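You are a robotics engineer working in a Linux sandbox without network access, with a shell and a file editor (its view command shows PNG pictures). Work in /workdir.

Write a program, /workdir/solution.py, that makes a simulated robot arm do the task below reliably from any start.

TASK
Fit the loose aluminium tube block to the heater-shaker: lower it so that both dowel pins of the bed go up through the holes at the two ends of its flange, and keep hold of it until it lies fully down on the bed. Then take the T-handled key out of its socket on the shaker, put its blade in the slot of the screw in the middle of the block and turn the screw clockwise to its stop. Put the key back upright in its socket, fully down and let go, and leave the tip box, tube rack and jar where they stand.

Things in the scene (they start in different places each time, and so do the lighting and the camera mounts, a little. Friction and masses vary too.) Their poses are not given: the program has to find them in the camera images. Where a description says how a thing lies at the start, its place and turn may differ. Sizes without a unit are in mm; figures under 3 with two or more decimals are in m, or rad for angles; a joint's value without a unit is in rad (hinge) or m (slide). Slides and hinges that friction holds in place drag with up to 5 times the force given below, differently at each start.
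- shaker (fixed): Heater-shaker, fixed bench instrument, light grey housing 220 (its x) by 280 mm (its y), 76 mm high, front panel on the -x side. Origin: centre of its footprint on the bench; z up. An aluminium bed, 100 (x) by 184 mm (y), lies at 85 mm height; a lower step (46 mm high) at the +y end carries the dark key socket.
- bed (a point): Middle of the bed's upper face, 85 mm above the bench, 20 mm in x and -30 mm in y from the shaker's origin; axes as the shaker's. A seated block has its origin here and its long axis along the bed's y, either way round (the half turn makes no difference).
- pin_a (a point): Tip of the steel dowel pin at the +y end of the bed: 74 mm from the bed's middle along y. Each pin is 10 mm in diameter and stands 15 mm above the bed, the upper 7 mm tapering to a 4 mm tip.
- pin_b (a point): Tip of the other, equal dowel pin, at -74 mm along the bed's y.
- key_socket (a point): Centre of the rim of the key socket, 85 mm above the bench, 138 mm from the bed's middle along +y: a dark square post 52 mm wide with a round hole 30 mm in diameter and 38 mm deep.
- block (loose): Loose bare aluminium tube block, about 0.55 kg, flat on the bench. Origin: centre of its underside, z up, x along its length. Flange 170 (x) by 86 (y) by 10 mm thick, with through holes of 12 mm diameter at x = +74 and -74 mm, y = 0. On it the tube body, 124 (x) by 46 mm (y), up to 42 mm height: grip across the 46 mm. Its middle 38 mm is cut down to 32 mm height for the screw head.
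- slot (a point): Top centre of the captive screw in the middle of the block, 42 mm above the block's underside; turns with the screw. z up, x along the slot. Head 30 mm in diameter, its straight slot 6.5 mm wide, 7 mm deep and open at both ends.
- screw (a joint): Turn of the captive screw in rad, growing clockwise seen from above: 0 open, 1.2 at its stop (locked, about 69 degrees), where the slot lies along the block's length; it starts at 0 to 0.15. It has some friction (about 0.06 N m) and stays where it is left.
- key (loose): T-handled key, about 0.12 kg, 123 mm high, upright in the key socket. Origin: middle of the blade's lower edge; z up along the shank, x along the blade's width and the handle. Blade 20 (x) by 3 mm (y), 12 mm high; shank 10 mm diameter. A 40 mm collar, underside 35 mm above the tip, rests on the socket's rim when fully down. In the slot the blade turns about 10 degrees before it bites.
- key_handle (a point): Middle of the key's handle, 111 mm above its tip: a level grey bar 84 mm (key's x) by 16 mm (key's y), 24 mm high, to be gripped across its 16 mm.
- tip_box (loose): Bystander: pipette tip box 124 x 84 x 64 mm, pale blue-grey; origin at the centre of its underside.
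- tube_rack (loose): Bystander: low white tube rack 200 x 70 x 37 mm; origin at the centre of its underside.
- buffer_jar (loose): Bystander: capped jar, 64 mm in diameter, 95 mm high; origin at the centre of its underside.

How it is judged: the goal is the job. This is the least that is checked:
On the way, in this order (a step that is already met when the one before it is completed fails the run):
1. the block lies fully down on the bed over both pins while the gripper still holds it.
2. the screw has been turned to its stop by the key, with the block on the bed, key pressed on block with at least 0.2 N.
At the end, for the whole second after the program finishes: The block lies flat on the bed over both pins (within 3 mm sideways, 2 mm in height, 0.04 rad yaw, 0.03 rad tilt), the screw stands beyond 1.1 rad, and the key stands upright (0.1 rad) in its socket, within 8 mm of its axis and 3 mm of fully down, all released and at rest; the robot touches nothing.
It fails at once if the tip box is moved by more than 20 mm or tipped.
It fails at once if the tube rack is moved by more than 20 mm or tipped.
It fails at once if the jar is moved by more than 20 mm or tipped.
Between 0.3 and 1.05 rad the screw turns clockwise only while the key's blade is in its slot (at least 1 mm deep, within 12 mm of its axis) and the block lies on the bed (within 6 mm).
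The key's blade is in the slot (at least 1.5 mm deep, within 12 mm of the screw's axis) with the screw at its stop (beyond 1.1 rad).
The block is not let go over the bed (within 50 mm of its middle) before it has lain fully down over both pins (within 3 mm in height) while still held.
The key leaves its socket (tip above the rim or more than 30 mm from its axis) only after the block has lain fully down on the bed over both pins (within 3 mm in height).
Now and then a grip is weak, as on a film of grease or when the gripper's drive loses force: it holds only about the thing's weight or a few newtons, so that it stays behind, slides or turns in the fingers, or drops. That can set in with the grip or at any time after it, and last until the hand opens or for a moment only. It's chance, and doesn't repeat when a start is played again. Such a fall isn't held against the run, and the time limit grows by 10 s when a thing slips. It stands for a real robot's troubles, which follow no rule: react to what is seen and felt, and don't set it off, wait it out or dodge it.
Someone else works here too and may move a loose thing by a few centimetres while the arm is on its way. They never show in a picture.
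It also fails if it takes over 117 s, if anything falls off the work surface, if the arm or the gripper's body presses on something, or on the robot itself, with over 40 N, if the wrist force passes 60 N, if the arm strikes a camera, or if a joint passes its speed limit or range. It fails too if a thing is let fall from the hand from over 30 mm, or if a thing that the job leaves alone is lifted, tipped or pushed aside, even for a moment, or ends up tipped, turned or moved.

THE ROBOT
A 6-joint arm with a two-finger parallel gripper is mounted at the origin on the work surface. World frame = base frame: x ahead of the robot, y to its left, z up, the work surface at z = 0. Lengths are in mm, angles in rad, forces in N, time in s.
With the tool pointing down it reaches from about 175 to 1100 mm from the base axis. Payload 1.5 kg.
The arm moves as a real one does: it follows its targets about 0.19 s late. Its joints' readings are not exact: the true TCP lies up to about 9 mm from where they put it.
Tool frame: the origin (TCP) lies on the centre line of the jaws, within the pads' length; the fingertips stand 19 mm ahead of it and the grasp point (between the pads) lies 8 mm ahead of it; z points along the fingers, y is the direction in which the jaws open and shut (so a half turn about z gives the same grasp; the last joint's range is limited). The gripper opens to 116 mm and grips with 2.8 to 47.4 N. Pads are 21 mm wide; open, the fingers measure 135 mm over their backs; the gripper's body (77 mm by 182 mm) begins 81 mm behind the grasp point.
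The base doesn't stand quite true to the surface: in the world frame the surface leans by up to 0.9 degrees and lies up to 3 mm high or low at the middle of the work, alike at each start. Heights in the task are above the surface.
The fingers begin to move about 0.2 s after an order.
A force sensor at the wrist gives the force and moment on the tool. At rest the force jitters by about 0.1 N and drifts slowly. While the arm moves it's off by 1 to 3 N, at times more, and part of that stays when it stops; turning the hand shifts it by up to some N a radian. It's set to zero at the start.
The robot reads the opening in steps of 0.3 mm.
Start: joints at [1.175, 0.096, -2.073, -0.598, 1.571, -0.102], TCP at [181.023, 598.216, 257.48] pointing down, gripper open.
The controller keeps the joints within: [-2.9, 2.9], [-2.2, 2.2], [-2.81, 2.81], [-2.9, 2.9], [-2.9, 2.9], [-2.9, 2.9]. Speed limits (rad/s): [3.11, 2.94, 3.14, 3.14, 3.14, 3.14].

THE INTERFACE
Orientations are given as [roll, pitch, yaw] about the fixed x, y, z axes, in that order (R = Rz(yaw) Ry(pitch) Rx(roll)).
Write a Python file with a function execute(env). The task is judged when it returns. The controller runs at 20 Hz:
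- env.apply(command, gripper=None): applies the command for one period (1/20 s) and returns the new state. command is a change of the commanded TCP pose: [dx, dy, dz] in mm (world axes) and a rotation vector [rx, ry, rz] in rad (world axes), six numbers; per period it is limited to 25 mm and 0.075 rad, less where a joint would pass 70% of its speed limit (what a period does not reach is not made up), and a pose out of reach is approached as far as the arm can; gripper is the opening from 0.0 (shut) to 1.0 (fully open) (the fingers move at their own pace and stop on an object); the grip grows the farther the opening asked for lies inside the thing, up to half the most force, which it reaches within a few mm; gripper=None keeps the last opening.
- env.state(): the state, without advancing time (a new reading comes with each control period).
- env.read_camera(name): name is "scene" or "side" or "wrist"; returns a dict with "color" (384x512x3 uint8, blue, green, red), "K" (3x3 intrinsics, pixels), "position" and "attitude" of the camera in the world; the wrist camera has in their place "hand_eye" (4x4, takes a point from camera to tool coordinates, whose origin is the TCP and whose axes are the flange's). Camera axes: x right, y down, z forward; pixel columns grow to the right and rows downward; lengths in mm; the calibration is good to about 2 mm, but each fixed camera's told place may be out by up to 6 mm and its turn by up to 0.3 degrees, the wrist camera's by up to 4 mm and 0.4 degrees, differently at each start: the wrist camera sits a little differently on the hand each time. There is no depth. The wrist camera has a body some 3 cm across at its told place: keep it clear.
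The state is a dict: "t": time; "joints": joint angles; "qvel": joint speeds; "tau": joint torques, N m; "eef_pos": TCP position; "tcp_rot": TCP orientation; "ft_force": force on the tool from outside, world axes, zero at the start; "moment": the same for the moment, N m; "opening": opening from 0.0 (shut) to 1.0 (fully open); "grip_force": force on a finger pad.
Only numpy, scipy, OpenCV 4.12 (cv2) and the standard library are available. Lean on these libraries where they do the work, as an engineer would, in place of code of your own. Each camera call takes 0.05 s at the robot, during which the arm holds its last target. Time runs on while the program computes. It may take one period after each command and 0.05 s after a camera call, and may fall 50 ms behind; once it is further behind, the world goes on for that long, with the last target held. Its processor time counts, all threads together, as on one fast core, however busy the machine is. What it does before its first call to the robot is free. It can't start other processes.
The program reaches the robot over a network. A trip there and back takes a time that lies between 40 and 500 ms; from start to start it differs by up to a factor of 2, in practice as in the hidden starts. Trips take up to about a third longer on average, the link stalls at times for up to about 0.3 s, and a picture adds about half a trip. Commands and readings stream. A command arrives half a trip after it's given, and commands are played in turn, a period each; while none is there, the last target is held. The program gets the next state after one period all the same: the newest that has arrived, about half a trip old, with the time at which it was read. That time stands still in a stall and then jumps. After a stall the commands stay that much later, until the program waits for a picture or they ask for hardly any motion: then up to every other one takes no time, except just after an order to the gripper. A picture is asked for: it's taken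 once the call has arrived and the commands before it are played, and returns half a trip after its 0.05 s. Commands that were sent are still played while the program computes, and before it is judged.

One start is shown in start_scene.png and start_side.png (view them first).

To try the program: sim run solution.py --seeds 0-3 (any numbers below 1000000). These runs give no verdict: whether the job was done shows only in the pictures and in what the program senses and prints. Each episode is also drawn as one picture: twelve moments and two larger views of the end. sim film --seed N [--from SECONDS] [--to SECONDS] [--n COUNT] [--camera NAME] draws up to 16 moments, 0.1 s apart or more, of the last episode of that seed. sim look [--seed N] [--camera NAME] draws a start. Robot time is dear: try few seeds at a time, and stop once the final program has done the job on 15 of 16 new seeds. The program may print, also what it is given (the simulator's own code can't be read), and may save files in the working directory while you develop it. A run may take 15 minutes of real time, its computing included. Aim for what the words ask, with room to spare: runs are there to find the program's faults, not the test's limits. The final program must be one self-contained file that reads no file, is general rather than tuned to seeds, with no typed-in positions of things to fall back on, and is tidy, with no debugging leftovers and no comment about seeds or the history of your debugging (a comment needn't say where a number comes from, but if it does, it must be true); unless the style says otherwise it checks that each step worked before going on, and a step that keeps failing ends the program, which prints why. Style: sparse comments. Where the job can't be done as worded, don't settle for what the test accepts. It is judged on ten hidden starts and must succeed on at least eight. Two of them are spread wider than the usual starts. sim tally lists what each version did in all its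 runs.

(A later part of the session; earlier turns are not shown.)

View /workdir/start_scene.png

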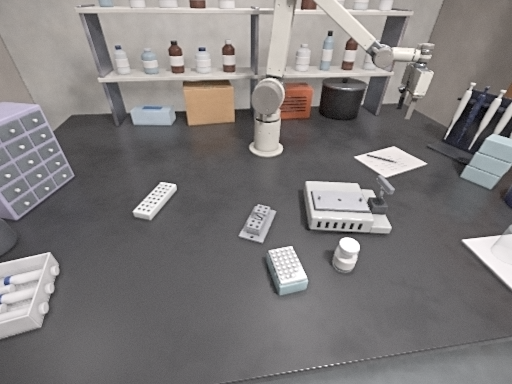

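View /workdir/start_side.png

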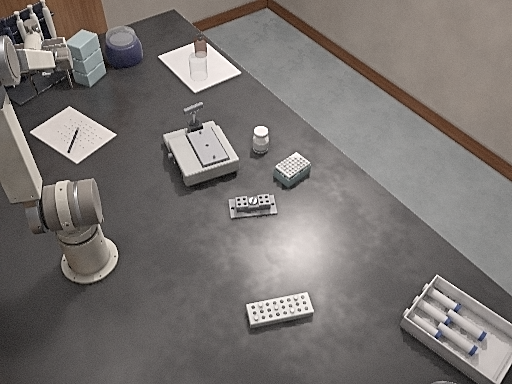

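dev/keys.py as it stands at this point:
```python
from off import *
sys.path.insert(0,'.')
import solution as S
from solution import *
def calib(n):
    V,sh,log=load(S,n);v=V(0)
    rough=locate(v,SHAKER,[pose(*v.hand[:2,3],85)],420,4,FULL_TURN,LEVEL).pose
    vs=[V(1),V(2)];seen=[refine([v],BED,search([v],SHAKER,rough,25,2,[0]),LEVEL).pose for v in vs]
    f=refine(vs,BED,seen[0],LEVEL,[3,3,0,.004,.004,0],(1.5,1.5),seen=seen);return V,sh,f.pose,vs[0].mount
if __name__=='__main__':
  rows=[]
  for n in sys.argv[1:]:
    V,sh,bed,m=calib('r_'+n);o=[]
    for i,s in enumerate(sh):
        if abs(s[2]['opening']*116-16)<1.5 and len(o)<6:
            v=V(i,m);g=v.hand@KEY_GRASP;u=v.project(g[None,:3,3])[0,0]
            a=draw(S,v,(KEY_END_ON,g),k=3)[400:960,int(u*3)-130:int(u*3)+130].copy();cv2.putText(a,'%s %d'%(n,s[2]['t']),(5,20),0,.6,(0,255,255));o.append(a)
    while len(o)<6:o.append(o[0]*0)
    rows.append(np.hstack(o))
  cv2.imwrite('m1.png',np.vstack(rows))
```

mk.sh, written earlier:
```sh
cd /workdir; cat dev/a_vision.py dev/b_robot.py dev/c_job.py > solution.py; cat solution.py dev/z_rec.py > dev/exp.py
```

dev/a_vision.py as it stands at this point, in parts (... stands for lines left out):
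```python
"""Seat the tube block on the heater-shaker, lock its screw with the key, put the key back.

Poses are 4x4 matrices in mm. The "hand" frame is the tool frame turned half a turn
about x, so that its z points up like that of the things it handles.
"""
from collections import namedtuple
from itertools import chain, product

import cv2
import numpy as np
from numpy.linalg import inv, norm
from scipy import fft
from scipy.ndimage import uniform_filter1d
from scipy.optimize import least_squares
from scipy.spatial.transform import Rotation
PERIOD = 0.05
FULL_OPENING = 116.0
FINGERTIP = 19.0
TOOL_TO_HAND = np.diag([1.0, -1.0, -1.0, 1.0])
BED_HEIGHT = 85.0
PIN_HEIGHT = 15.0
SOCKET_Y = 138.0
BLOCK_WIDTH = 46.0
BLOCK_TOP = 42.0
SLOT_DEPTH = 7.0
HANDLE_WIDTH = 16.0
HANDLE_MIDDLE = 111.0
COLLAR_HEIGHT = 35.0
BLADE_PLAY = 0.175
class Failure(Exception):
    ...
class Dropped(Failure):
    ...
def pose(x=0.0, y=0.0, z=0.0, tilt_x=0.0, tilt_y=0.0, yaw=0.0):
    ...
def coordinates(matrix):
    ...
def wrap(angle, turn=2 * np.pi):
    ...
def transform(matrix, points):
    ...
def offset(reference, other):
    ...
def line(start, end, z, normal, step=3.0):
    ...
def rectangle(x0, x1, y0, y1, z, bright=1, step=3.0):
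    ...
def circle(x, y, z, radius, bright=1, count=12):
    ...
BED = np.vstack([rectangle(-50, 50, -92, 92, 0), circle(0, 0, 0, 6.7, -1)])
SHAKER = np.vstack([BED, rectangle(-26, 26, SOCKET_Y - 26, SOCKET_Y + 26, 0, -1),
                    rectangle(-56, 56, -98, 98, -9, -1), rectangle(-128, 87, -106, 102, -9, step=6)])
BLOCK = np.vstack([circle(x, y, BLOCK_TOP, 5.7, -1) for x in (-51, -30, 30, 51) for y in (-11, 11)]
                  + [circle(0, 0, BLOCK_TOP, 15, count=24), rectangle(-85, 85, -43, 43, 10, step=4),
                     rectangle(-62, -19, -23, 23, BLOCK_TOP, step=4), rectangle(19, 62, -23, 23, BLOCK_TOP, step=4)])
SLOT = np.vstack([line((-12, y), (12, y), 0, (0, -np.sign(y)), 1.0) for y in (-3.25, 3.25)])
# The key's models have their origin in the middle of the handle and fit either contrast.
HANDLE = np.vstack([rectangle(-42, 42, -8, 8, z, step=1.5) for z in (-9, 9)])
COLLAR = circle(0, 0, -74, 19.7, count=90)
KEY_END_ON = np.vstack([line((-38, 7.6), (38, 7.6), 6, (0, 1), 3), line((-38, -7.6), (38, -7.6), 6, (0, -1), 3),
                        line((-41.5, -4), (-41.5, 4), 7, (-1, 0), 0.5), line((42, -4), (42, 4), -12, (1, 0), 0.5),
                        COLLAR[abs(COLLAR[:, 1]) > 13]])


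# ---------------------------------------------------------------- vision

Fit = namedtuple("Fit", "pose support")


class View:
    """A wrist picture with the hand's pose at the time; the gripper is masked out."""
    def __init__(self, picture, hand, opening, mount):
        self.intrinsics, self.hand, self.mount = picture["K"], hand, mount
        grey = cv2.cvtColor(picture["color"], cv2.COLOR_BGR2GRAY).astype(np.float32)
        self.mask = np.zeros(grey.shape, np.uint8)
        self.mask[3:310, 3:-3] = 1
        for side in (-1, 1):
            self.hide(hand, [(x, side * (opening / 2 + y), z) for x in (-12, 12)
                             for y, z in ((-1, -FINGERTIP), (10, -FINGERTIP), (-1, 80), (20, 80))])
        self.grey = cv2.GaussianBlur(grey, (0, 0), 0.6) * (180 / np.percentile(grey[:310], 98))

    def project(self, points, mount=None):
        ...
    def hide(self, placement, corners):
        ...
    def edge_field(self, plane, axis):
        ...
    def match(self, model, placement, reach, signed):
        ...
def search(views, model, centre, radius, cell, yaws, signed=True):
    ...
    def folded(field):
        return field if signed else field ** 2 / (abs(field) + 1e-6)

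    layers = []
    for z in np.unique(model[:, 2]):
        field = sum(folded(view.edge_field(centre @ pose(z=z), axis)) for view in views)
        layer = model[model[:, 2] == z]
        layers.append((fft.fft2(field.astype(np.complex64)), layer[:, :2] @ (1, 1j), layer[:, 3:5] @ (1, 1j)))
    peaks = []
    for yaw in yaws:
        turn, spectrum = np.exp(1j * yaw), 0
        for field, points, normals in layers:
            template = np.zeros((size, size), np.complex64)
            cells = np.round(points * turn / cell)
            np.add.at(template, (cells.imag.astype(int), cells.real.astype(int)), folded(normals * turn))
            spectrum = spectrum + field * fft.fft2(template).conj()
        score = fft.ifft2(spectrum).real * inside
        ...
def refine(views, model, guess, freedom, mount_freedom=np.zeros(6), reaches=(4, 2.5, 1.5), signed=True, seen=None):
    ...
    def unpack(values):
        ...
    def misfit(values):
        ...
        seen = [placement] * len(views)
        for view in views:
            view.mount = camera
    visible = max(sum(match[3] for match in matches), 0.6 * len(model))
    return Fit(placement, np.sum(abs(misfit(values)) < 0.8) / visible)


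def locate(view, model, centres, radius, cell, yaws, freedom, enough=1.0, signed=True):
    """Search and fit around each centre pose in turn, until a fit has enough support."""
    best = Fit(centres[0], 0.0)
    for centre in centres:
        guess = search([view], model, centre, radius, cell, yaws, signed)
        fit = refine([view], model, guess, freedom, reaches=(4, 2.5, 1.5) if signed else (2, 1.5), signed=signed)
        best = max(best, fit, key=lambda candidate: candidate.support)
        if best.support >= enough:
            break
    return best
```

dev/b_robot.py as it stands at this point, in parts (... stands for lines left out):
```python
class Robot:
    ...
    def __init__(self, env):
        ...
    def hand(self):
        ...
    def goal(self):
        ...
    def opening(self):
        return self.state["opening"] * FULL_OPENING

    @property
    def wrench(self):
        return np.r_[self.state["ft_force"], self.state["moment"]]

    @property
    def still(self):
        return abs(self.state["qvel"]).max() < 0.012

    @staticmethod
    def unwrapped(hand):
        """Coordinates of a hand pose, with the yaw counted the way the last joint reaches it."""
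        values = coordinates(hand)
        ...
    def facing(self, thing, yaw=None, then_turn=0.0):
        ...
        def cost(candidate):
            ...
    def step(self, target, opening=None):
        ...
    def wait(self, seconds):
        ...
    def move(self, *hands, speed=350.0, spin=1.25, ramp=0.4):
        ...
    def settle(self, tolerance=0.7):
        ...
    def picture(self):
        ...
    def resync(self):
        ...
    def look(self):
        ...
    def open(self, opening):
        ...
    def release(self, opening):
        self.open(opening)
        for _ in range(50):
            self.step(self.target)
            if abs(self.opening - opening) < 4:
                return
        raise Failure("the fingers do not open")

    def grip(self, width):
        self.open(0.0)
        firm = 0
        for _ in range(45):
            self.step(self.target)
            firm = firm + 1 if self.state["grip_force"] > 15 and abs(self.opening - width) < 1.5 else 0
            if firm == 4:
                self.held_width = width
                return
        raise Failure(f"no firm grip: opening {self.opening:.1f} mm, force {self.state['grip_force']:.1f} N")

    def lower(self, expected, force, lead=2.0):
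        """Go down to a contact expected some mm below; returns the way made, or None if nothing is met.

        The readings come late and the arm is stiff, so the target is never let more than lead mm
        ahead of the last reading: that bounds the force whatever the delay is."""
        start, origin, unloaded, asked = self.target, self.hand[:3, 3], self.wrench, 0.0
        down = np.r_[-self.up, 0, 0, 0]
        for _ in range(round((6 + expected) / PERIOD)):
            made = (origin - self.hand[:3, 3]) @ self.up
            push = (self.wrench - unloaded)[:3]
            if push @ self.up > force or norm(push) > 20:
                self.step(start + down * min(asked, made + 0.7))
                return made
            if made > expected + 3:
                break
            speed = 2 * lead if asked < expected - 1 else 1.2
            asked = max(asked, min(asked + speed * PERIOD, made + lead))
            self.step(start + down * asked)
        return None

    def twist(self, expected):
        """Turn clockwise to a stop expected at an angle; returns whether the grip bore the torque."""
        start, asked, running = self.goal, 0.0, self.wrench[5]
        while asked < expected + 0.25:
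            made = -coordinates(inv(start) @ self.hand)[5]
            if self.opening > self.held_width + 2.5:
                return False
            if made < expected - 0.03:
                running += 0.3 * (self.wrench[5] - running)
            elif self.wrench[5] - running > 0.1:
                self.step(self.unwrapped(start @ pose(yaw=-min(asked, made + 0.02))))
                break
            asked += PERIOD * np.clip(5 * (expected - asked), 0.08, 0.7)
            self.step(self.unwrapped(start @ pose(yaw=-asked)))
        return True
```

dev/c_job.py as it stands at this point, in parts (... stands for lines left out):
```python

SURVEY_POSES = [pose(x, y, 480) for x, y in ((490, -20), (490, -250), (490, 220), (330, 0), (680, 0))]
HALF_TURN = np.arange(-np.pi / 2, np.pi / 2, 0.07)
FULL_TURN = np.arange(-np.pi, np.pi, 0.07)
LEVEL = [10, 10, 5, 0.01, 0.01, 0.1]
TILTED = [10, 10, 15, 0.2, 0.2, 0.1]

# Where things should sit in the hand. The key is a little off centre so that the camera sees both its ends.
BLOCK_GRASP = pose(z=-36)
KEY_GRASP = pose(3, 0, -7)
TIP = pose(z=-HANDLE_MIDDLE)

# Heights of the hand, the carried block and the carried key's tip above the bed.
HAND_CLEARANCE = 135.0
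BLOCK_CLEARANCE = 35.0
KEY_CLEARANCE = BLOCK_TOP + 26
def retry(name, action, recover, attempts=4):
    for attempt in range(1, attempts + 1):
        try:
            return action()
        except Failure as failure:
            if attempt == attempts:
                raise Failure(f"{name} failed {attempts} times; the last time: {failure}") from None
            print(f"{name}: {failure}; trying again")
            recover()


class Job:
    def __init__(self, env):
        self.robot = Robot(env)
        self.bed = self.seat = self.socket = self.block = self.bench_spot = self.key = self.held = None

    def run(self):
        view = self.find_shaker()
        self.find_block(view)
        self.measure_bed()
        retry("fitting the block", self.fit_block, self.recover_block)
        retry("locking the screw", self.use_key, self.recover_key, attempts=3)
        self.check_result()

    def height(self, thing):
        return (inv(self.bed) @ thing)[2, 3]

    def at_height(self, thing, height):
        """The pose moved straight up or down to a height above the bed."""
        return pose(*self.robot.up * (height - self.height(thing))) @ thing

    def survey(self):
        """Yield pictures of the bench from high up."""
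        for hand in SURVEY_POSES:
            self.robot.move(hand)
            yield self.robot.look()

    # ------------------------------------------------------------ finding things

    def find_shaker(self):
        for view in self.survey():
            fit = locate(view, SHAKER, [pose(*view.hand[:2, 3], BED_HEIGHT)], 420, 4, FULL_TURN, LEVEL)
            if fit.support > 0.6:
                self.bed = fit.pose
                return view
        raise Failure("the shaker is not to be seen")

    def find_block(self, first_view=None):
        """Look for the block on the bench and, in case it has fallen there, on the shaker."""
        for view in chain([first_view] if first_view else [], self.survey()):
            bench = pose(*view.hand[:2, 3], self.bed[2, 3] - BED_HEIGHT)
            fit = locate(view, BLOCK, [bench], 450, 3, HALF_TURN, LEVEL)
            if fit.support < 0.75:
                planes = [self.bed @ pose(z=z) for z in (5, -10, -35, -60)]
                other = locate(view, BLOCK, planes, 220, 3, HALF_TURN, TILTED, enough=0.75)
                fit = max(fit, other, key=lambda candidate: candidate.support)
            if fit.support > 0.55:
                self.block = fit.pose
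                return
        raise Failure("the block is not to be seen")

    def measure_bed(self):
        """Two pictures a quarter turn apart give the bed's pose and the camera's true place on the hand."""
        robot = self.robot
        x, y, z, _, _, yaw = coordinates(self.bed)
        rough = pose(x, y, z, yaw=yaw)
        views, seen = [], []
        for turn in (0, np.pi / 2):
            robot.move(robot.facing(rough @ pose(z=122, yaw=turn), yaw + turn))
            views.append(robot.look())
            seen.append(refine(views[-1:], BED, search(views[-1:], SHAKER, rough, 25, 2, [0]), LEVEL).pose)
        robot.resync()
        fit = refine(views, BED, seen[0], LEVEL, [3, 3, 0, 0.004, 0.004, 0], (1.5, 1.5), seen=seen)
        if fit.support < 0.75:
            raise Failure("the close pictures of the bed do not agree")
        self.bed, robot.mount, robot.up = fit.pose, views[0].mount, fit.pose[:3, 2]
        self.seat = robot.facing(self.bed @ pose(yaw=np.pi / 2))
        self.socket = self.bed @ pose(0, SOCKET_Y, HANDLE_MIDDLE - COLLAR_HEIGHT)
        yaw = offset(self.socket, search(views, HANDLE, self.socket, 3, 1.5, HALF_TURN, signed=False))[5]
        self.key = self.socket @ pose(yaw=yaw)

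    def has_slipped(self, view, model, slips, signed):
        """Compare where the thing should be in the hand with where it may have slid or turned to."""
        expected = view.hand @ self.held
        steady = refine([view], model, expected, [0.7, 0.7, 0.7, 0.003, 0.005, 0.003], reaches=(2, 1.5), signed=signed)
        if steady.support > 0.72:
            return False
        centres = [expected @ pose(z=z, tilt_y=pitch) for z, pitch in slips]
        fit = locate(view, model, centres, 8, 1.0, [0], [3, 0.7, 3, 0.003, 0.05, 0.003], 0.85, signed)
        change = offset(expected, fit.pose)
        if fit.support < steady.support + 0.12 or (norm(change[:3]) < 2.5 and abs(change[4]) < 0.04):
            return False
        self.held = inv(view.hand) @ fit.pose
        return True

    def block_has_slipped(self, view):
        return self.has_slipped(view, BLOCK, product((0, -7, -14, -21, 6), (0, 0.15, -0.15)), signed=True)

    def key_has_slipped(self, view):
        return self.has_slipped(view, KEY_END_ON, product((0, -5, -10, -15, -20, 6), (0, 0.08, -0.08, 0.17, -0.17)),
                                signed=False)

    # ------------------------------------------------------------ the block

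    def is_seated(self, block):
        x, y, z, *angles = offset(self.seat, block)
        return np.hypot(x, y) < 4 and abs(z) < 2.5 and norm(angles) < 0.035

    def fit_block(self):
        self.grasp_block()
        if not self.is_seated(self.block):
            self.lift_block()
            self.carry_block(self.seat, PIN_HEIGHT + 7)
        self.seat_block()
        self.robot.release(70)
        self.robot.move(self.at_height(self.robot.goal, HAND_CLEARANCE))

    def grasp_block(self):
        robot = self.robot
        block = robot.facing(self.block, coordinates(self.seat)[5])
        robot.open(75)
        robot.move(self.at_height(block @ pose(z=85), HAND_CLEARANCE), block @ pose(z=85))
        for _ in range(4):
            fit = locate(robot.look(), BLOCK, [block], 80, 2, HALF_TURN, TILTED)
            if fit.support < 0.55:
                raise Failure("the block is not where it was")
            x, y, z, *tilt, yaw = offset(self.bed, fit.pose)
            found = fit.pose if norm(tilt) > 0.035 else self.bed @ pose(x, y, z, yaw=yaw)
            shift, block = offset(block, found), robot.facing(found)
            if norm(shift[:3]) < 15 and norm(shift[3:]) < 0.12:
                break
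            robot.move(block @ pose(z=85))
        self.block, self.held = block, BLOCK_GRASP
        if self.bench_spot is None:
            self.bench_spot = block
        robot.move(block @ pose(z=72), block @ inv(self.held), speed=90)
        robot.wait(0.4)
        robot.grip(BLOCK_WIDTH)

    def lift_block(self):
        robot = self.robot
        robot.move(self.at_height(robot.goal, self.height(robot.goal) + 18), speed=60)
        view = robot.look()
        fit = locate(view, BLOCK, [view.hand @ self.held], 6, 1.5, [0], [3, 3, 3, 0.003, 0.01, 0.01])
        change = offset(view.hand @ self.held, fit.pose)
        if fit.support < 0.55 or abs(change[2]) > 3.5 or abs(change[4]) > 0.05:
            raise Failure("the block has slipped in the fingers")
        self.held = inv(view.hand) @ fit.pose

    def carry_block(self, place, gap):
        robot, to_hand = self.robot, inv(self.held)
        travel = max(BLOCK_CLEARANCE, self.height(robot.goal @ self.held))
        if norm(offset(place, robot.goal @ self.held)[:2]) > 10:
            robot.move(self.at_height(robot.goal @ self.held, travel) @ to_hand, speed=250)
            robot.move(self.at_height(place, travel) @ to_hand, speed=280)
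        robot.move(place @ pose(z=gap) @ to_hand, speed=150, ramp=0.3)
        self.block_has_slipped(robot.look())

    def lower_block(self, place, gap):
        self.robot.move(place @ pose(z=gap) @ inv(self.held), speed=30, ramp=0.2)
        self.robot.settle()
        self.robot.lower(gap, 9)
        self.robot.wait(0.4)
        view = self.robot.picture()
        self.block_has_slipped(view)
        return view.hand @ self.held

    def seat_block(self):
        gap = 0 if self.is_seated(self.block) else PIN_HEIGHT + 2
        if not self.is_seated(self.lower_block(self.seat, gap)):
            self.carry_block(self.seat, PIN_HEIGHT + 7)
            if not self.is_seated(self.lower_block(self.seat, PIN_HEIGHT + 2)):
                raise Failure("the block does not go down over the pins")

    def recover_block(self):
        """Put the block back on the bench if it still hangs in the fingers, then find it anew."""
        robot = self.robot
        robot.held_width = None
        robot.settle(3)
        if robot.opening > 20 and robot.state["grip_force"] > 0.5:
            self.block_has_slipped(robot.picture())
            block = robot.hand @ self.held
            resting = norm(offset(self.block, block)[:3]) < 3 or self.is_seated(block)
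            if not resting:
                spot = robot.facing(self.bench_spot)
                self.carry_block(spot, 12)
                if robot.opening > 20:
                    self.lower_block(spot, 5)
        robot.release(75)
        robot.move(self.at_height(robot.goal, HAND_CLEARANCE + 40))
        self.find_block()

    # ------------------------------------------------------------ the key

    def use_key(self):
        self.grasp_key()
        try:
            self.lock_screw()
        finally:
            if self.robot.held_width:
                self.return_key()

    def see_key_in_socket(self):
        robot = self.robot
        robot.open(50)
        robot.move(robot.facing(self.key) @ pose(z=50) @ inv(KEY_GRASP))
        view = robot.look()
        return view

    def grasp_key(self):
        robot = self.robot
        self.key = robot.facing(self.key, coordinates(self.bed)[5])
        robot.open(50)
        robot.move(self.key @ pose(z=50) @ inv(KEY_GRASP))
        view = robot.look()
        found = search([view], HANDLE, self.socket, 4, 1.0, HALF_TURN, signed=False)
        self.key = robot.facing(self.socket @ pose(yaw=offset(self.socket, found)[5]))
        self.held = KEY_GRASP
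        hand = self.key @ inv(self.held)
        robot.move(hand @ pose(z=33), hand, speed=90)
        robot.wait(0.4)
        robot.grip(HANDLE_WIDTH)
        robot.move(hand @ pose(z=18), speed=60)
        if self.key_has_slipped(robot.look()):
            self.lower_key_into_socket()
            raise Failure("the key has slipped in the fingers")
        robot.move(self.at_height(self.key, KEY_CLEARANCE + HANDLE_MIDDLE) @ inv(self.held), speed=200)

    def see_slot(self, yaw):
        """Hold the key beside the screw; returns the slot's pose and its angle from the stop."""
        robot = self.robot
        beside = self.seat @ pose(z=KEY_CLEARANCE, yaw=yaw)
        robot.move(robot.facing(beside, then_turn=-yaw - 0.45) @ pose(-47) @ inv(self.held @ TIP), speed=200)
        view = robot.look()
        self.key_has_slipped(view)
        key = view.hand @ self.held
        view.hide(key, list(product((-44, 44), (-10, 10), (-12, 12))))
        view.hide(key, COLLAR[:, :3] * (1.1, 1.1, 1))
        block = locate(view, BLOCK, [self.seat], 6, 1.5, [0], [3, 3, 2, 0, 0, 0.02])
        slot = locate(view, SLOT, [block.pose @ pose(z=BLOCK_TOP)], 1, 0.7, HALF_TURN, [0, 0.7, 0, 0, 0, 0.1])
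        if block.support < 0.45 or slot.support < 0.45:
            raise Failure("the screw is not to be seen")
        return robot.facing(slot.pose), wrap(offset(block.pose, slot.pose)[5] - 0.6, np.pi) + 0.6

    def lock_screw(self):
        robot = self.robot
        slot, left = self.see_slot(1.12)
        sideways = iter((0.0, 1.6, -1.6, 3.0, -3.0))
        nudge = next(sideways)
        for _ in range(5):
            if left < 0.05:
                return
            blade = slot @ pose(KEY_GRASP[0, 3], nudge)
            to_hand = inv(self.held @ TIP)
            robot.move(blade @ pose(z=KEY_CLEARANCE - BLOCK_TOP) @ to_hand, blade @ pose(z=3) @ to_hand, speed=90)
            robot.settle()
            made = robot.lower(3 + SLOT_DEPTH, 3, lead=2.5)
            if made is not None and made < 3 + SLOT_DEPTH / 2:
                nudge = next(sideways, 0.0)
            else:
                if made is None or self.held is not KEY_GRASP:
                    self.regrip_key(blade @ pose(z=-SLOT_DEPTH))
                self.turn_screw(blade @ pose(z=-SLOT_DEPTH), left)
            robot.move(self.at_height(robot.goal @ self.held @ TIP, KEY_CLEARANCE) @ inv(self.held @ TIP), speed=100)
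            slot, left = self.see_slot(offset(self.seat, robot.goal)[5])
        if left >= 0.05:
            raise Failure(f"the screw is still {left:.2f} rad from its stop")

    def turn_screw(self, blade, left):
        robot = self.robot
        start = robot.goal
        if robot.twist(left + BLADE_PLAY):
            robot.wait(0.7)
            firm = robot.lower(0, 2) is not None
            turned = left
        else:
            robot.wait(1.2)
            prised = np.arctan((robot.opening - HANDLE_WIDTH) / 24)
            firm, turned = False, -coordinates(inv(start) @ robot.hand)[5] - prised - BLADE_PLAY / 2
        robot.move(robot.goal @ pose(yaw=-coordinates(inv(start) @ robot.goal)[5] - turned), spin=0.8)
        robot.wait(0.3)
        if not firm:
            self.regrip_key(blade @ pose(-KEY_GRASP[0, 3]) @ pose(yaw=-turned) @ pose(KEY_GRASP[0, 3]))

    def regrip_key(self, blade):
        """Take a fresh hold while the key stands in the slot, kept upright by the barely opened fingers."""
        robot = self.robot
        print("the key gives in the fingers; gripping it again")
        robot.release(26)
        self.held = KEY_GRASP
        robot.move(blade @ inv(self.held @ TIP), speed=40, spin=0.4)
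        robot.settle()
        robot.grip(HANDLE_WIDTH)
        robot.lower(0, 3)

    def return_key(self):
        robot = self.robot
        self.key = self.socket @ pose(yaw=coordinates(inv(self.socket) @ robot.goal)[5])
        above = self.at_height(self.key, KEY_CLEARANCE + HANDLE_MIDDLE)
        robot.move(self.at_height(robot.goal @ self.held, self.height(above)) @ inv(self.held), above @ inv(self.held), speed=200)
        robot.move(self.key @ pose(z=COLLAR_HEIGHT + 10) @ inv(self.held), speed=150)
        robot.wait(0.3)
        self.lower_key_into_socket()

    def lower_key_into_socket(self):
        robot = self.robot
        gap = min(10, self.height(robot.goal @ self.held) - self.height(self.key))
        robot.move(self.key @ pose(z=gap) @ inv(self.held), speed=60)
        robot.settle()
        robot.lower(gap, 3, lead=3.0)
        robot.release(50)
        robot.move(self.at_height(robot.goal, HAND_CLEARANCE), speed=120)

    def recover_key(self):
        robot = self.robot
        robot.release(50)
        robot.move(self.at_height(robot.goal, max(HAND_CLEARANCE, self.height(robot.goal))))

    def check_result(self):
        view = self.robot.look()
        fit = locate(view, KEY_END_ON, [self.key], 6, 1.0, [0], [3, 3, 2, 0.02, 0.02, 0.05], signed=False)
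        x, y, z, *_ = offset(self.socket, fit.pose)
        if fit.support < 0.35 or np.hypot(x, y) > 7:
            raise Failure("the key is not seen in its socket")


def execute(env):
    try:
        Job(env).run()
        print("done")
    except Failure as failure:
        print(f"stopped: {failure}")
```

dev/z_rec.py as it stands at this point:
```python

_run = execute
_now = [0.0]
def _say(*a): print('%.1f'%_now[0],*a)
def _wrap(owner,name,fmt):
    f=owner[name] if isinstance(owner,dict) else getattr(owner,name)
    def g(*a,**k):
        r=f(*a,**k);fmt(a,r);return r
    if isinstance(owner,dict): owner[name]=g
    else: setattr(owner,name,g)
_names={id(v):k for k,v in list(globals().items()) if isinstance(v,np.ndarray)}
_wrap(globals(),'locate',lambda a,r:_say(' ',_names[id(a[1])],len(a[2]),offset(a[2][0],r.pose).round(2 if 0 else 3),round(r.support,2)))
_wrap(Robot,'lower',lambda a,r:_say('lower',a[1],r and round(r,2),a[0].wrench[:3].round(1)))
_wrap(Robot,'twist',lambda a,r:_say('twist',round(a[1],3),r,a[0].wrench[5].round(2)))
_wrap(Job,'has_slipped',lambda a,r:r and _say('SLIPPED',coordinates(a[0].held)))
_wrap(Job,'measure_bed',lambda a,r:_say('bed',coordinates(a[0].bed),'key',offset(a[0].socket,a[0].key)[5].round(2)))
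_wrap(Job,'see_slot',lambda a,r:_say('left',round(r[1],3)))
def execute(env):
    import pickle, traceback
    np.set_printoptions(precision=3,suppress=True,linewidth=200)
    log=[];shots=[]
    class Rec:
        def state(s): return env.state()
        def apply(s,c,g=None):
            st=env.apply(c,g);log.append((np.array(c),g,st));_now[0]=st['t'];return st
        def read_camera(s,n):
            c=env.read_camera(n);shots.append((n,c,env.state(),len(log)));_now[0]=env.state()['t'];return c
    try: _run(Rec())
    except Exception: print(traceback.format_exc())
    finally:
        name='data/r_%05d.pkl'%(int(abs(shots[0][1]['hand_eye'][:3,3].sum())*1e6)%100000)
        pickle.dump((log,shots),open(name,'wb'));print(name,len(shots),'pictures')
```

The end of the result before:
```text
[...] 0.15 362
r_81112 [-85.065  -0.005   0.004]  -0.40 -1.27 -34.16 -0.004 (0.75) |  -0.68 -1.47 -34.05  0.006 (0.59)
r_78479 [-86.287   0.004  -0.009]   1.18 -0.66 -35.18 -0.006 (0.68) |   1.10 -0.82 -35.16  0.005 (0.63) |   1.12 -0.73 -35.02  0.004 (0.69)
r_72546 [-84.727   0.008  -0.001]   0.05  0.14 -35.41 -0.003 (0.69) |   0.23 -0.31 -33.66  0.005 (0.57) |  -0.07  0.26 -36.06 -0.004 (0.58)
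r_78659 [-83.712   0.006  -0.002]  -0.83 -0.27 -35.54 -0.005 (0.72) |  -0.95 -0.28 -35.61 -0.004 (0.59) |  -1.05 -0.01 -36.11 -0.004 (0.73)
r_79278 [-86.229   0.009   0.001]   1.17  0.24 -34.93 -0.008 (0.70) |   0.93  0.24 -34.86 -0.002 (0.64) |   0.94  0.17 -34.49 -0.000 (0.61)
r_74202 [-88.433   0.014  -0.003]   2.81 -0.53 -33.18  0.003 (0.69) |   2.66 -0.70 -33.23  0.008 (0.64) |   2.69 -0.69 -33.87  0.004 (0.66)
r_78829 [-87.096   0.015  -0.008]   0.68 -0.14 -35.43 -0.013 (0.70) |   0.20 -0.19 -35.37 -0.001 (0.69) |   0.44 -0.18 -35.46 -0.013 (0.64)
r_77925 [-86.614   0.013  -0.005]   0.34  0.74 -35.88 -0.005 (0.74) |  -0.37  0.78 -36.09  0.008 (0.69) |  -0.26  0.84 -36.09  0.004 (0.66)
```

```bash
cd /workdir; python3 - <<'E'
s=open('dev/a_vision.py').read()
s=s.replace('''        self.mask[3:310, 3:-3] = 1
''','''        self.mask[3:-3, 3:-3] = 1
        self.hide(hand, list(product((-40, 43), (-200, 200), (120,))))
''').replace("np.percentile(grey[:310], 98)","np.percentile(grey[self.mask > 0], 98)")
open('dev/a_vision.py','w').write(s)
E
sh dev/mk.sh
cat > dev/t10.py <<'E'
from keys import *
runs={'r_78479':-1,'r_72546':.5,'r_78659':-2.5,'r_79278':3,'r_74202':3,'r_78829':3}
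slips=list(product((0,-5,-10,-15,-20),(0,.08,-.08,.17,-.17)))
for n,x in runs.items():
    V,sh,bed,m=calib(n);k=0
    for i,s in enumerate(sh):
        v=V(i,m)
        if abs(s[2]['opening']*116-16)>1.5 or offset(bed,v.hand)[2]<150 or k>1: continue
        k+=1;true=v.hand@pose(x,0,-7);out=[]
        for dz,p in ((0,0),(5,0),(12,0),(0,.1),(8,-.15)):
            e=true@pose(z=dz,tilt_y=p)
            st=refine([v],KEY_END_ON,e,[.7,.7,.7,.003,.005,.003],reaches=(2,1.5),signed=False)
            t=time.process_time()
            f=locate(v,KEY_END_ON,[e@pose(z=z,tilt_y=q) for z,q in slips],4,1.,[0],[2,.7,3,.003,.05,.003],2,False)
            c=offset(true,f.pose);out.append('%.2f/%.2f [%4.1f %4.1f %5.2f]'%(st.support,f.support,c[0],c[2],c[4]))
        print(n,i,' '.join(out),round(time.process_time()-t,2))
E
OMP_NUM_THREADS=1 python3 dev/t10.py
```

```text
r_78479 8 0.77/0.77 [ 0.3  0.0 -0.01] 0.78/0.77 [ 0.3  0.0 -0.01] 0.32/0.80 [ 0.8  3.2 -0.02] 0.45/0.80 [ 0.5  1.2 -0.02] 0.36/0.80 [-0.3 -3.5 -0.02] 1.56
r_78479 9 0.45/0.60 [ 4.2 -10.6  0.05] 0.45/0.60 [ 4.2 -10.6  0.05] 0.22/0.59 [ 5.1 -5.3  0.07] 0.37/0.62 [-4.6 -8.5 -0.08] 0.19/0.63 [ 5.4 -1.9  0.05] 1.77
r_72546 9 0.70/0.84 [-3.5 -1.0 -0.05] 0.73/0.84 [-3.5 -1.0 -0.05] 0.45/0.87 [-3.6 -1.1 -0.05] 0.60/0.82 [-3.5 -0.7 -0.06] 0.51/0.76 [-3.5 -0.8 -0.06] 1.2
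r_72546 10 0.78/0.90 [-0.1 -0.6 -0.01] 0.92/0.90 [-0.1 -0.6 -0.01] 0.40/0.96 [ 5.8  5.5  0.05] 0.54/0.88 [ 1.7  1.2  0.01] 0.39/0.90 [ 5.8  5.5  0.05] 1.05
r_78659 9 0.62/0.67 [ 0.2  1.5 -0.02] 0.60/0.67 [ 0.2  1.5 -0.02] 0.31/0.67 [ 0.5  2.9 -0.02] 0.36/0.63 [ 0.2  1.5 -0.02] 0.37/0.66 [ 0.5  3.2 -0.02] 1.23
r_78659 10 0.62/0.71 [-3.6 -1.8 -0.06] 0.58/0.71 [-3.6 -1.8 -0.06] 0.39/0.68 [-3.9 -3.4 -0.07] 0.45/0.68 [-0.5 -2.5 -0.02] 0.40/0.67 [-0.2 -0.9 -0.02] 1.27
r_79278 10 0.72/0.78 [-4.1  3.1 -0.09] 0.51/0.82 [-4.0  4.1 -0.09] 0.45/0.81 [-3.9  4.6 -0.09] 0.36/0.81 [-4.1  3.2 -0.09] 0.44/0.83 [-1.5  0.4 -0.04] 1.09
r_79278 11 0.68/0.85 [-4.0  3.3 -0.09] 0.68/0.85 [-3.9  4.3 -0.09] 0.42/0.86 [-4.1  2.7 -0.09] 0.36/0.85 [-4.0  3.3 -0.09] 0.36/0.86 [-3.9  3.9 -0.09] 1.11
r_74202 11 0.75/0.72 [-2.2  3.5 -0.04] 0.67/0.76 [-2.0  4.4 -0.04] 0.45/0.71 [-2.2  3.5 -0.04] 0.40/0.73 [-2.2  3.1 -0.04] 0.32/0.72 [ 4.1 -0.3  0.05] 1.3
r_74202 12 0.78/0.83 [ 1.7  1.4  0.01] 0.68/0.83 [ 1.7  1.4  0.01] 0.52/0.81 [-2.3  4.3 -0.05] 0.42/0.83 [ 1.7  1.4  0.01] 0.41/0.83 [ 1.3 -1.5  0.01] 1.11
r_78829 13 0.76/0.83 [-2.6 -1.8 -0.04] 0.67/0.83 [-2.6 -1.8 -0.04] 0.47/0.86 [-2.7 -2.4 -0.04] 0.36/0.88 [-2.7 -2.6 -0.04] 0.38/0.82 [-2.5 -1.7 -0.04] 1.15
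r_78829 14 0.77/0.75 [-2.6 -1.8 -0.04] 0.68/0.75 [-2.6 -1.8 -0.04] 0.45/0.78 [ 0.1 -1.3 -0.01] 0.37/0.75 [-2.6 -1.7 -0.04] 0.45/0.75 [ 3.2  1.0  0.03] 1.59
```

```bash
cd /workdir; python3 - <<'E'
s=open('dev/a_vision.py').read()
a=s.index("# The key's models");b=s.index("# ---------------------------------------------------------------- vision")
s=s[:a]+'''# The key's origin is taken in the middle of its handle, whose edges may have either contrast.
HANDLE = np.vstack([rectangle(-42, 42, -8, 8, z, step=1.5) for z in (-9, 9)])
HANDLE_TOP = rectangle(-41.5, 41.5, -7.6, 7.6, 6, step=1.5)


'''+s[b:]
s=s.replace("reaches=(4, 2.5, 1.5) if signed else (2, 1.5), signed=signed)","signed=signed)")
open('dev/a_vision.py','w').write(s)

s=open('dev/b_robot.py').read()
a=s.index("    def grip(self");b=s.index("    def twist(")
s=s[:a]+'''    def grip(self, width):
        """Close on a thing; a hold that lacks force is taken afresh."""
        for _ in range(3):
            self.open(0.0)
            steady = 0
            for _ in range(40):
                self.step(self.target)
                steady = steady + 1 if self.firm and abs(self.opening - width) < 1.5 else 0
                if steady == 4:
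                    self.held_width = width
                    return
            if abs(self.opening - width) > 6:
                raise Failure(f"the fingers shut to {self.opening:.0f} mm, not {width:.0f} mm")
            self.release(width + 10)
        raise Failure("the grip stays weak")

    def lower(self, expected, force, lead=2.0, beyond=3.0):
        """Go down to a contact expected some mm below; returns the way made, or None if nothing is met.

        The readings come late and the arm is stiff, so the target is never let more than lead mm
        ahead of the last reading: that bounds the force whatever the delay is."""
        start, origin, unloaded, asked = self.target, self.hand[:3, 3], self.wrench, 0.0
        down = np.r_[-self.up, 0, 0, 0]
        for _ in range(round((4 + expected + beyond) / PERIOD)):
            made = (origin - self.hand[:3, 3]) @ self.up
            push = (self.wrench - unloaded)[:3]
            if push @ self.up > force or norm(push) > 20:
                self.step(start + down * min(asked, made + 0.7))
                return made
            if made > expected + beyond:
                break
            speed = lead * (0.6 if -1 < asked - expected < 2.5 else 2)
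            asked = max(asked, min(asked + speed * PERIOD, made + lead))
            self.step(start + down * asked)
        return None

    def twist(self, expected):
        """Turn clockwise to a stop expected at an angle, or until the fingers are prised apart."""
        start, asked, running = self.goal, 0.0, self.wrench[5]
        while asked < expected + 0.25 and self.opening < self.held_width + 2.5:
            made = -coordinates(inv(start) @ self.hand)[5]
            if made < expected - 0.03:
                running += 0.3 * (self.wrench[5] - running)
            elif self.wrench[5] - running > 0.1:
                self.step(self.unwrapped(start @ pose(yaw=-min(asked, made + 0.02))))
                return
            asked += PERIOD * np.clip(5 * (expected - asked), 0.08, 0.7)
            self.step(self.unwrapped(start @ pose(yaw=-asked)))
'''
s=s.replace('''    @property
    def still(self):''','''    @property
    def firm(self):
        return self.state["grip_force"] > 15

    @property
    def still(self):''')
open('dev/b_robot.py','w').write(s)

s=open('dev/c_job.py').read()
a=s.index("# Where things should sit");b=s.index("def retry")
s=s[:a]+'''# Where things sit in the hand.
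BLOCK_GRASP = pose(z=-37)
KEY_GRASP = pose(z=-7)
BLADE_TO_HAND = pose(z=HANDLE_MIDDLE) @ inv(KEY_GRASP)
KEY_SLIDE = 16.0  # room left for the key to have slid down in the fingers

# Heights above the bed at which the hand, the block's underside and the key's tip travel.
HAND_CLEARANCE = 135.0
BLOCK_CLEARANCE = 35.0
KEY_CLEARANCE = BLOCK_TOP + 26


'''+s[b:]
s=s.replace('''self.key = self.held = None
''','''self.key = self.held = None
        self.locked = False
''').replace('''attempts=3)
        self.check_result()
''','''attempts=3)
''')
a=s.index("    def has_slipped");b=s.index("def execute")
s=s[:a]+'''    # ------------------------------------------------------------ the block

    def is_seated(self, block):
        x, y, z, *angles = offset(self.seat, block)
        return np.hypot(x, y) < 4 and abs(z) < 2.5 and norm(angles) < 0.035

    def track_block(self, view):
        """Fit the held block; self.held changes only if it has clearly slid or turned in the fingers."""
        expected = view.hand @ self.held
        fit = refine([view], BLOCK, expected, [1, 1, 1, 0.003, 0.01, 0.003], reaches=(2, 1.5))
        if fit.support < 0.66:
            slips = [expected @ pose(z=z, tilt_y=pitch) for pitch in (0, 0.15, -0.15) for z in (0, -7, -14, -21, 6)]
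            fit = best_of(fit, locate(view, BLOCK, slips, 10, 1.5, [0], [5, 1, 5, 0.005, 0.1, 0.01], enough=0.66))
        change = offset(expected, fit.pose)
        if fit.support > 0.5 and (norm(change[:3]) > 2 or norm(change[3:]) > 0.03):
            self.held = inv(view.hand) @ fit.pose
        return fit

    def fit_block(self):
        robot = self.robot
        self.grasp_block()
        seated = self.is_seated(self.block) and self.lower_block(self.seat, 0)
        if not seated:
            self.lift_block()
        for _ in range(2):
            if not seated:
                self.carry_block(self.seat)
                seated = self.lower_block(self.seat, PIN_HEIGHT + 2)
        if not seated:
            raise Failure("the block does not go down over the pins")
        robot.release(70)
        robot.move(self.at_height(robot.goal, HAND_CLEARANCE))

    def grasp_block(self):
        robot = self.robot
        block = robot.facing(self.block, coordinates(self.seat)[5])
        robot.open(75)
        robot.move(self.at_height(block @ pose(z=85), HAND_CLEARANCE), block @ pose(z=85))
        for _ in range(4):
            fit = locate(robot.look(), BLOCK, [block], 80, 2, HALF_TURN, TILTED)
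            if fit.support < 0.55:
                raise Failure("the block is not where it was")
            x, y, z, *tilt, yaw = offset(self.bed, fit.pose @ pose(z=BLOCK_TOP))
            found = fit.pose if norm(tilt) > 0.035 else self.bed @ pose(x, y, z - BLOCK_TOP, yaw=yaw)
            shift, block = offset(block, found), robot.facing(found)
            if norm(shift[:3]) < 15 and norm(shift[3:]) < 0.12:
                break
            robot.move(block @ pose(z=85))
        self.block, self.held = block, BLOCK_GRASP
        if self.bench_spot is None:
            self.bench_spot = block
        robot.move(block @ pose(z=72), block @ inv(self.held), speed=90)
        robot.wait(0.4)
        robot.grip(BLOCK_WIDTH)

    def lift_block(self):
        """Raise the block a little and measure how it sits in the hand."""
        robot = self.robot
        robot.move(self.at_height(robot.goal, self.height(robot.goal) + 18), speed=60)
        view = robot.look()
        fit = locate(view, BLOCK, [view.hand @ self.held], 6, 1.5, [0], [3, 3, 3, 0.003, 0.01, 0.01])
        change = offset(view.hand @ self.held, fit.pose)
        if fit.support < 0.55 or change[2] < -4 or abs(change[4]) > 0.06 or not robot.firm:
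            raise Failure("the block slips in the fingers")
        self.held = inv(view.hand) @ fit.pose

    def carry_block(self, place):
        robot, to_hand = self.robot, inv(self.held)
        block = robot.goal @ self.held
        if norm(offset(place, block)[:2]) > 10:
            travel = max(BLOCK_CLEARANCE, self.height(block))
            robot.move(self.at_height(block, travel) @ to_hand, speed=250)
            robot.move(self.at_height(place, travel) @ to_hand, speed=280)
        robot.move(place @ pose(z=PIN_HEIGHT + 12) @ to_hand, speed=150, ramp=0.3)
        self.track_block(robot.look())

    def lower_block(self, place, gap):
        """Feel the last gap down to a place; returns whether the block is then seen seated on the bed."""
        robot = self.robot
        robot.move(place @ pose(z=gap) @ inv(self.held), speed=40, ramp=0.2)
        robot.settle()
        robot.lower(gap, 9)
        robot.wait(0.4)
        fit = self.track_block(robot.picture())
        return fit.support > 0.5 and self.is_seated(fit.pose)

    def recover_block(self):
        """Put the block back on the bench if it still hangs in the fingers, then find it anew."""
        robot = self.robot
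        robot.held_width = None
        robot.settle(3)
        if robot.opening > 20 and robot.state["grip_force"] > 0:
            block = self.track_block(robot.picture()).pose
            if not (self.is_seated(block) or norm(offset(self.block, block)[:3]) < 3):
                robot.held_width = 25.0
                with suppress(Dropped):
                    spot = robot.facing(self.bench_spot)
                    self.carry_block(spot)
                    self.lower_block(spot, 5)
        robot.release(75)
        robot.move(self.at_height(robot.goal, HAND_CLEARANCE + 40))
        self.find_block()

    # ------------------------------------------------------------ the key

    def use_key(self):
        if not self.locked:
            self.grasp_key()
            try:
                self.lock_screw()
            finally:
                if self.robot.held_width:
                    self.return_key()
        self.see_key()

    def see_key(self):
        """Look down at the socket; returns the pose of the key that should stand in it."""
        robot = self.robot
        robot.open(50)
        robot.move(self.key @ pose(z=52) @ inv(KEY_GRASP), speed=250)
        view = robot.look()
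        guess = search([view], HANDLE, self.socket, 5, 1.0, HALF_TURN, signed=False)
        fit = refine([view], HANDLE_TOP, guess, [2, 2, 1, 0, 0, 0.05], reaches=(2, 1.5), signed=False)
        if fit.support < 0.4:
            raise Failure("the key is not standing in its socket")
        return fit.pose

    def grasp_key(self):
        robot = self.robot
        self.key = robot.facing(self.key, coordinates(self.bed)[5])
        self.key = robot.facing(self.socket @ pose(yaw=offset(self.socket, self.see_key())[5]))
        hand = self.key @ inv(KEY_GRASP)
        robot.move(hand @ pose(z=33), hand, speed=90)
        robot.wait(0.4)
        robot.grip(HANDLE_WIDTH)
        self.raise_key()

    def raise_key(self):
        self.robot.move(self.at_height(self.robot.goal, KEY_CLEARANCE + BLADE_TO_HAND[2, 3]), speed=200)

    def see_slot(self, yaw):
        """Hold the key beside the screw; returns the slot's pose and its angle from the stop."""
        robot = self.robot
        above = robot.facing(self.seat @ pose(z=KEY_CLEARANCE, yaw=yaw), then_turn=-yaw - 0.4)
        robot.move(above @ pose(-48) @ BLADE_TO_HAND, speed=200)
        view = robot.look()
        view.hide(view.hand @ KEY_GRASP, list(product((-44, 44), (-10, 10), (-12, 12))))
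        view.hide(view.hand @ KEY_GRASP, list(product((-22, 22), (-22, 22), (COLLAR_HEIGHT - HANDLE_MIDDLE,))))
        block = locate(view, BLOCK, [self.seat], 6, 1.5, [0], [3, 3, 2, 0, 0, 0.02])
        guess = search([view], SLOT, block.pose @ pose(z=BLOCK_TOP), 0, 0.7, HALF_TURN)
        slot = refine([view], SLOT, guess, [0, 0.7, 0, 0, 0, 0.1], reaches=(2, 1.5))
        if block.support < 0.45 or slot.support < 0.45:
            raise Failure("the screw is not to be seen")
        return robot.facing(slot.pose), wrap(offset(block.pose, slot.pose)[5] - 0.6, np.pi) + 0.6

    def lock_screw(self):
        slot, left = self.see_slot(1.12)
        nudges = iter((1.6, -1.6, 0.0))
        nudge = 0.0
        for _ in range(4):
            blade = slot @ pose(0, nudge, -SLOT_DEPTH)
            self.insert_key(blade)
            turned = self.turn_key(blade, left)
            self.raise_key()
            before, (slot, left) = left, self.see_slot(left - turned)
            if left < 0.05:
                self.locked = True
                return
            if left > before - 0.1:
                nudge = next(nudges, 0.0)
        raise Failure(f"the screw is still {left:.2f} rad from its stop")

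    def insert_key(self, blade):
        robot = self.robot
        gap = KEY_SLIDE + 2
        robot.move(self.at_height(blade, KEY_CLEARANCE) @ BLADE_TO_HAND, blade @ pose(z=gap) @ BLADE_TO_HAND, speed=90)
        robot.settle()
        made = robot.lower(gap, 3, lead=3.5, beyond=SLOT_DEPTH + 2)
        if made is None or abs(made - gap) > 3 or not robot.firm:
            self.regrip_key(blade)

    def turn_key(self, blade, left):
        """Turn to the stop, press there, and ease the blade free again; returns the blade's net turn."""
        robot = self.robot
        robot.twist(left + BLADE_PLAY)
        robot.wait(0.7)
        sound = robot.opening < HANDLE_WIDTH + 2.5 and robot.lower(0, 2) is not None and robot.firm
        turned = left
        if not sound:
            robot.wait(0.5)
            prised = np.arctan((robot.opening - HANDLE_WIDTH) / 24)
            turned = min(left, -coordinates(inv(blade) @ robot.hand)[5] - prised - BLADE_PLAY)
        robot.move(robot.goal @ pose(yaw=-coordinates(inv(blade) @ robot.goal)[5] - turned), spin=0.8)
        robot.wait(0.3)
        if not sound:
            self.regrip_key(blade @ pose(yaw=-turned))
        return turned

    def regrip_key(self, blade):
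        """Take a fresh hold while the key stands on its blade, kept upright by the barely opened fingers."""
        robot = self.robot
        print("the key has shifted or gives in the fingers; gripping it again")
        robot.release(HANDLE_WIDTH + 10)
        robot.move(blade @ BLADE_TO_HAND, speed=40, spin=0.4)
        robot.settle()
        robot.grip(HANDLE_WIDTH)
        robot.lower(0, 3)

    def return_key(self):
        robot = self.robot
        self.raise_key()
        self.key = self.socket @ pose(yaw=coordinates(inv(self.socket) @ robot.goal)[5])
        home = self.key @ inv(KEY_GRASP)
        robot.move(self.at_height(home, self.height(robot.goal)), speed=200)
        robot.move(home @ pose(z=COLLAR_HEIGHT + KEY_SLIDE), speed=150, ramp=0.3)
        robot.move(home @ pose(z=KEY_SLIDE), speed=60, ramp=0.3)
        robot.settle()
        made = robot.lower(KEY_SLIDE, 3, lead=3.5, beyond=SLOT_DEPTH + 2)
        if made is not None and made < 1:
            self.raise_key()
            raise Failure("the key does not go down into its socket")
        robot.release(50)
        robot.move(self.at_height(robot.goal, HAND_CLEARANCE), speed=120)

    def recover_key(self):
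        robot = self.robot
        if robot.held_width:
            self.return_key()
        robot.release(50)
        robot.move(self.at_height(robot.goal, max(HAND_CLEARANCE, self.height(robot.goal))))


'''+s[b:]
s=s.replace("fit = max(fit, other, key=lambda candidate: candidate.support)","fit = best_of(fit, other)")
open('dev/c_job.py','w').write(s)
s=open('dev/a_vision.py').read()
s=s.replace("        best = max(best, fit, key=lambda candidate: candidate.support)\n","        best = best_of(best, fit)\n")
s=s.replace("def locate(",'''def best_of(*fits):
    return max(fits, key=lambda fit: fit.support)


def locate(''').replace("from itertools","from contextlib import suppress\nfrom itertools")
s=s.replace(", enough=1.0, signed=True):",", enough=1.0):").replace('''        guess = search([view], model, centre, radius, cell, yaws, signed)
        fit = refine([view], model, guess, freedom, signed=signed)
        best = best_of(best, fit)
''','''        best = best_of(best, refine([view], model, search([view], model, centre, radius, cell, yaws), freedom))
''')
s=s.replace("score = fft.ifft2(spectrum).real * inside","score = np.where(inside, fft.ifft2(spectrum).real, -np.inf)")
open('dev/a_vision.py','w').write(s)
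s=open('dev/z_rec.py').read()
s=s.replace("_wrap(Job,'has_slipped',lambda a,r:r and _say('SLIPPED',coordinates(a[0].held)))","_wrap(Job,'track_block',lambda a,r:_say('track',offset(a[1].hand,r.pose),round(r.support,2),'seat',offset(a[0].seat,r.pose)))\n_wrap(Job,'see_key',lambda a,r:_say('key',offset(a[0].socket,r)))")
open('dev/z_rec.py','w').write(s)
E
sh dev/mk.sh
cat > dev/t11.py <<'E'
from keys import *
runs=['r_78479','r_72546','r_78659','r_79278','r_74202','r_78829','r_77925']
for n in runs:
    V,sh,bed,m=calib(n);sock=bed@pose(0,138,76);o=[];e=[]
    for i,s in enumerate(sh):
        v=V(i,m);op=s[2]['opening']*116
        if abs(op-50)<1.5:
            g=search([v],HANDLE,sock,5,1.,HALF_TURN,signed=False);f=refine([v],HANDLE_TOP,g,[2,2,1,0,0,.05],reaches=(2,1.5),signed=False)
            o.append('%s %.2f'%(offset(sock,f.pose)[[0,1,5]].round(2),f.support))
        if abs(op-16)<1.5 and offset(bed,v.hand)[2]>150 and len(e)<3:
            g=search([v],HANDLE,sock,5,1.,HALF_TURN,signed=False);f=refine([v],HANDLE_TOP,g,[2,2,1,0,0,.05],reaches=(2,1.5),signed=False);e.append(round(float(f.support),2))
    print(n,*o,'empty',e)
    j=Job.__new__(Job);ii=[i for i,s in enumerate(sh) if abs(s[2]['opening']*116-46)<1.5]
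    v=V(ii[0],m);true=inv(v.hand)@locate(v,BLOCK,[v.hand@pose(z=-36)],6,1.5,[0],[3,3,3,.003,.01,.01]).pose
    for i in ii[1:3]:
        v=V(i,m);out=[]
        for d in [(0,0,0),(0,3,0),(0,9,0),(3,17,0),(0,0,.08),(2,6,-.2)]:
            j.held=true@pose(d[0],0,d[1],tilt_y=d[2]);f=j.track_block(v);c=offset(true,j.held);out.append('%.2f[%4.1f %4.1f %5.2f]'%(f.support,c[0],c[2],c[4]))
        print('   ',*out)
E
OMP_NUM_THREADS=1 python3 dev/t11.py
```

```text
r_78479 [-0.82 -0.94 -0.11] 0.77 [-0.61 -2.54 -1.57] 0.45 empty [0.07, 0.51]
    0.78[-0.0  0.0  0.00] 0.74[-0.1  0.6  0.01] 0.77[-0.1  0.0  0.01] 0.78[-0.1 -0.0  0.01] 0.78[-0.1 -0.0  0.01] 0.78[-0.1 -0.0  0.01]
    0.80[-0.0  0.0  0.00] 0.81[-0.0  0.3  0.01] 0.81[-0.0  0.1  0.01] 0.81[-0.0  0.1  0.01] 0.81[-0.0  0.1  0.01] 0.82[-0.0  0.1  0.01]
r_72546 [ 0.1   0.05 -0.54] 0.76 [ 0.   -2.4   1.56] 0.65 empty [0.07, 0.58]
    0.69[-0.0  0.0  0.00] 0.69[ 1.4  1.0 -0.02] 0.69[ 1.4  1.0 -0.02] 0.69[ 1.4  1.0 -0.02] 0.69[ 1.4  1.0 -0.02] 0.68[ 1.4  1.0 -0.02]
    0.72[-0.0  0.0  0.00] 0.71[-0.1 -0.1 -0.00] 0.72[-0.1 -0.5 -0.00] 0.72[-0.1 -0.5 -0.00] 0.72[-0.1 -0.4 -0.00] 0.72[-0.1 -0.6 -0.00]
r_78659 [ 3.14 -1.31 -0.4 ] 0.56 [ 1.44  2.21 -1.56] 0.67 empty [0.08, 0.27]
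    0.75[ 0.0  0.0 -0.00] 0.73[ 0.9  0.8 -0.01] 0.74[-0.1 -0.1  0.00] 0.73[ 0.9  0.8 -0.01] 0.75[-0.2 -0.1  0.00] 0.73[ 1.3  1.0 -0.02]
    0.82[ 0.0  0.0 -0.00] 0.82[-0.2  0.0  0.00] 0.82[-0.2 -0.1  0.00] 0.82[-0.2 -0.1  0.00] 0.82[-0.2 -0.1  0.00] 0.82[-0.2 -0.1  0.00]
r_79278 [-2.2   0.13 -0.38] 0.43 [-3.88  2.33 -0.37] 0.56 [-3.92  2.3  -0.38] 0.48 [-3.87  0.06 -0.39] 0.44 empty [0.0, 0.0, 0.0]
    0.79[ 0.0  0.0 -0.00] 0.77[-0.3  0.2  0.01] 0.77[-0.2 -0.1  0.00] 0.77[-0.2 -0.0  0.00] 0.77[-0.2 -0.1  0.00] 0.77[-0.2 -0.1  0.00]
    0.78[ 0.0  0.0 -0.00] 0.74[-0.3  0.5  0.01] 0.76[-0.2 -0.0  0.00] 0.76[-0.2  0.0  0.00] 0.76[-0.3  0.0  0.01] 0.76[-0.2  0.1  0.01]
r_74202 [-3.17  0.71 -0.52] 0.68 [-2.73  0.41 -0.54] 0.83 [-1.07 -0.6  -1.55] 0.48 empty [0.08, 0.44]
    0.75[ 0.0  0.0  0.00] 0.68[-0.2  0.7  0.01] 0.72[ 0.6  0.0 -0.01] 0.66[ 3.0 -0.1 -0.06] 0.74[-0.0  0.2  0.00] 0.67[ 3.4 -0.7 -0.07]
    0.78[ 0.0  0.0  0.00] 0.75[-0.2  0.1  0.01] 0.77[-0.2 -0.3  0.00] 0.78[-0.2 -0.3  0.00] 0.77[-0.2 -0.3  0.00] 0.77[-0.1 -0.3  0.00]
r_78829 [ 0.91 -3.86 -0.02] 0.86 [-1.06 -0.76 -0.03] 0.75 [ 1.3  -0.07 -0.03] 0.82 [-0.62 -3.53 -1.56] 0.61 empty [0.05, 0.24]
    0.84[-0.0  0.0 -0.00] 0.81[-0.4  0.4  0.01] 0.83[-0.4  0.0  0.01] 0.84[-0.4  0.0  0.01] 0.83[-0.4  0.0  0.01] 0.83[-0.4  0.0  0.01]
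    0.81[-0.0  0.0 -0.00] 0.77[-0.2  0.1  0.00] 0.82[-0.1 -0.1 -0.00] 0.81[-0.1 -0.1 -0.00] 0.81[-0.1 -0.1 -0.00] 0.80[-0.1 -0.1 -0.00]
r_77925 [-2.07 -1.34  0.37] 0.63 [4.52 1.19 0.39] 0.76 [5.19 2.23 0.39] 0.81 empty []
    0.86[-0.0  0.0  0.00] 0.87[-0.7  0.4  0.01] 0.86[-0.7 -0.0  0.01] 0.87[-0.7 -0.0  0.01] 0.86[-0.7 -0.0  0.01] 0.86[-0.7 -0.0  0.01]
    0.81[-0.0  0.0  0.00] 0.80[-0.6  0.2  0.01] 0.81[-0.6 -0.3  0.01] 0.81[-0.6 -0.2  0.01] 0.81[-0.6 -0.3  0.01] 0.81[-0.6 -0.3  0.01]
```

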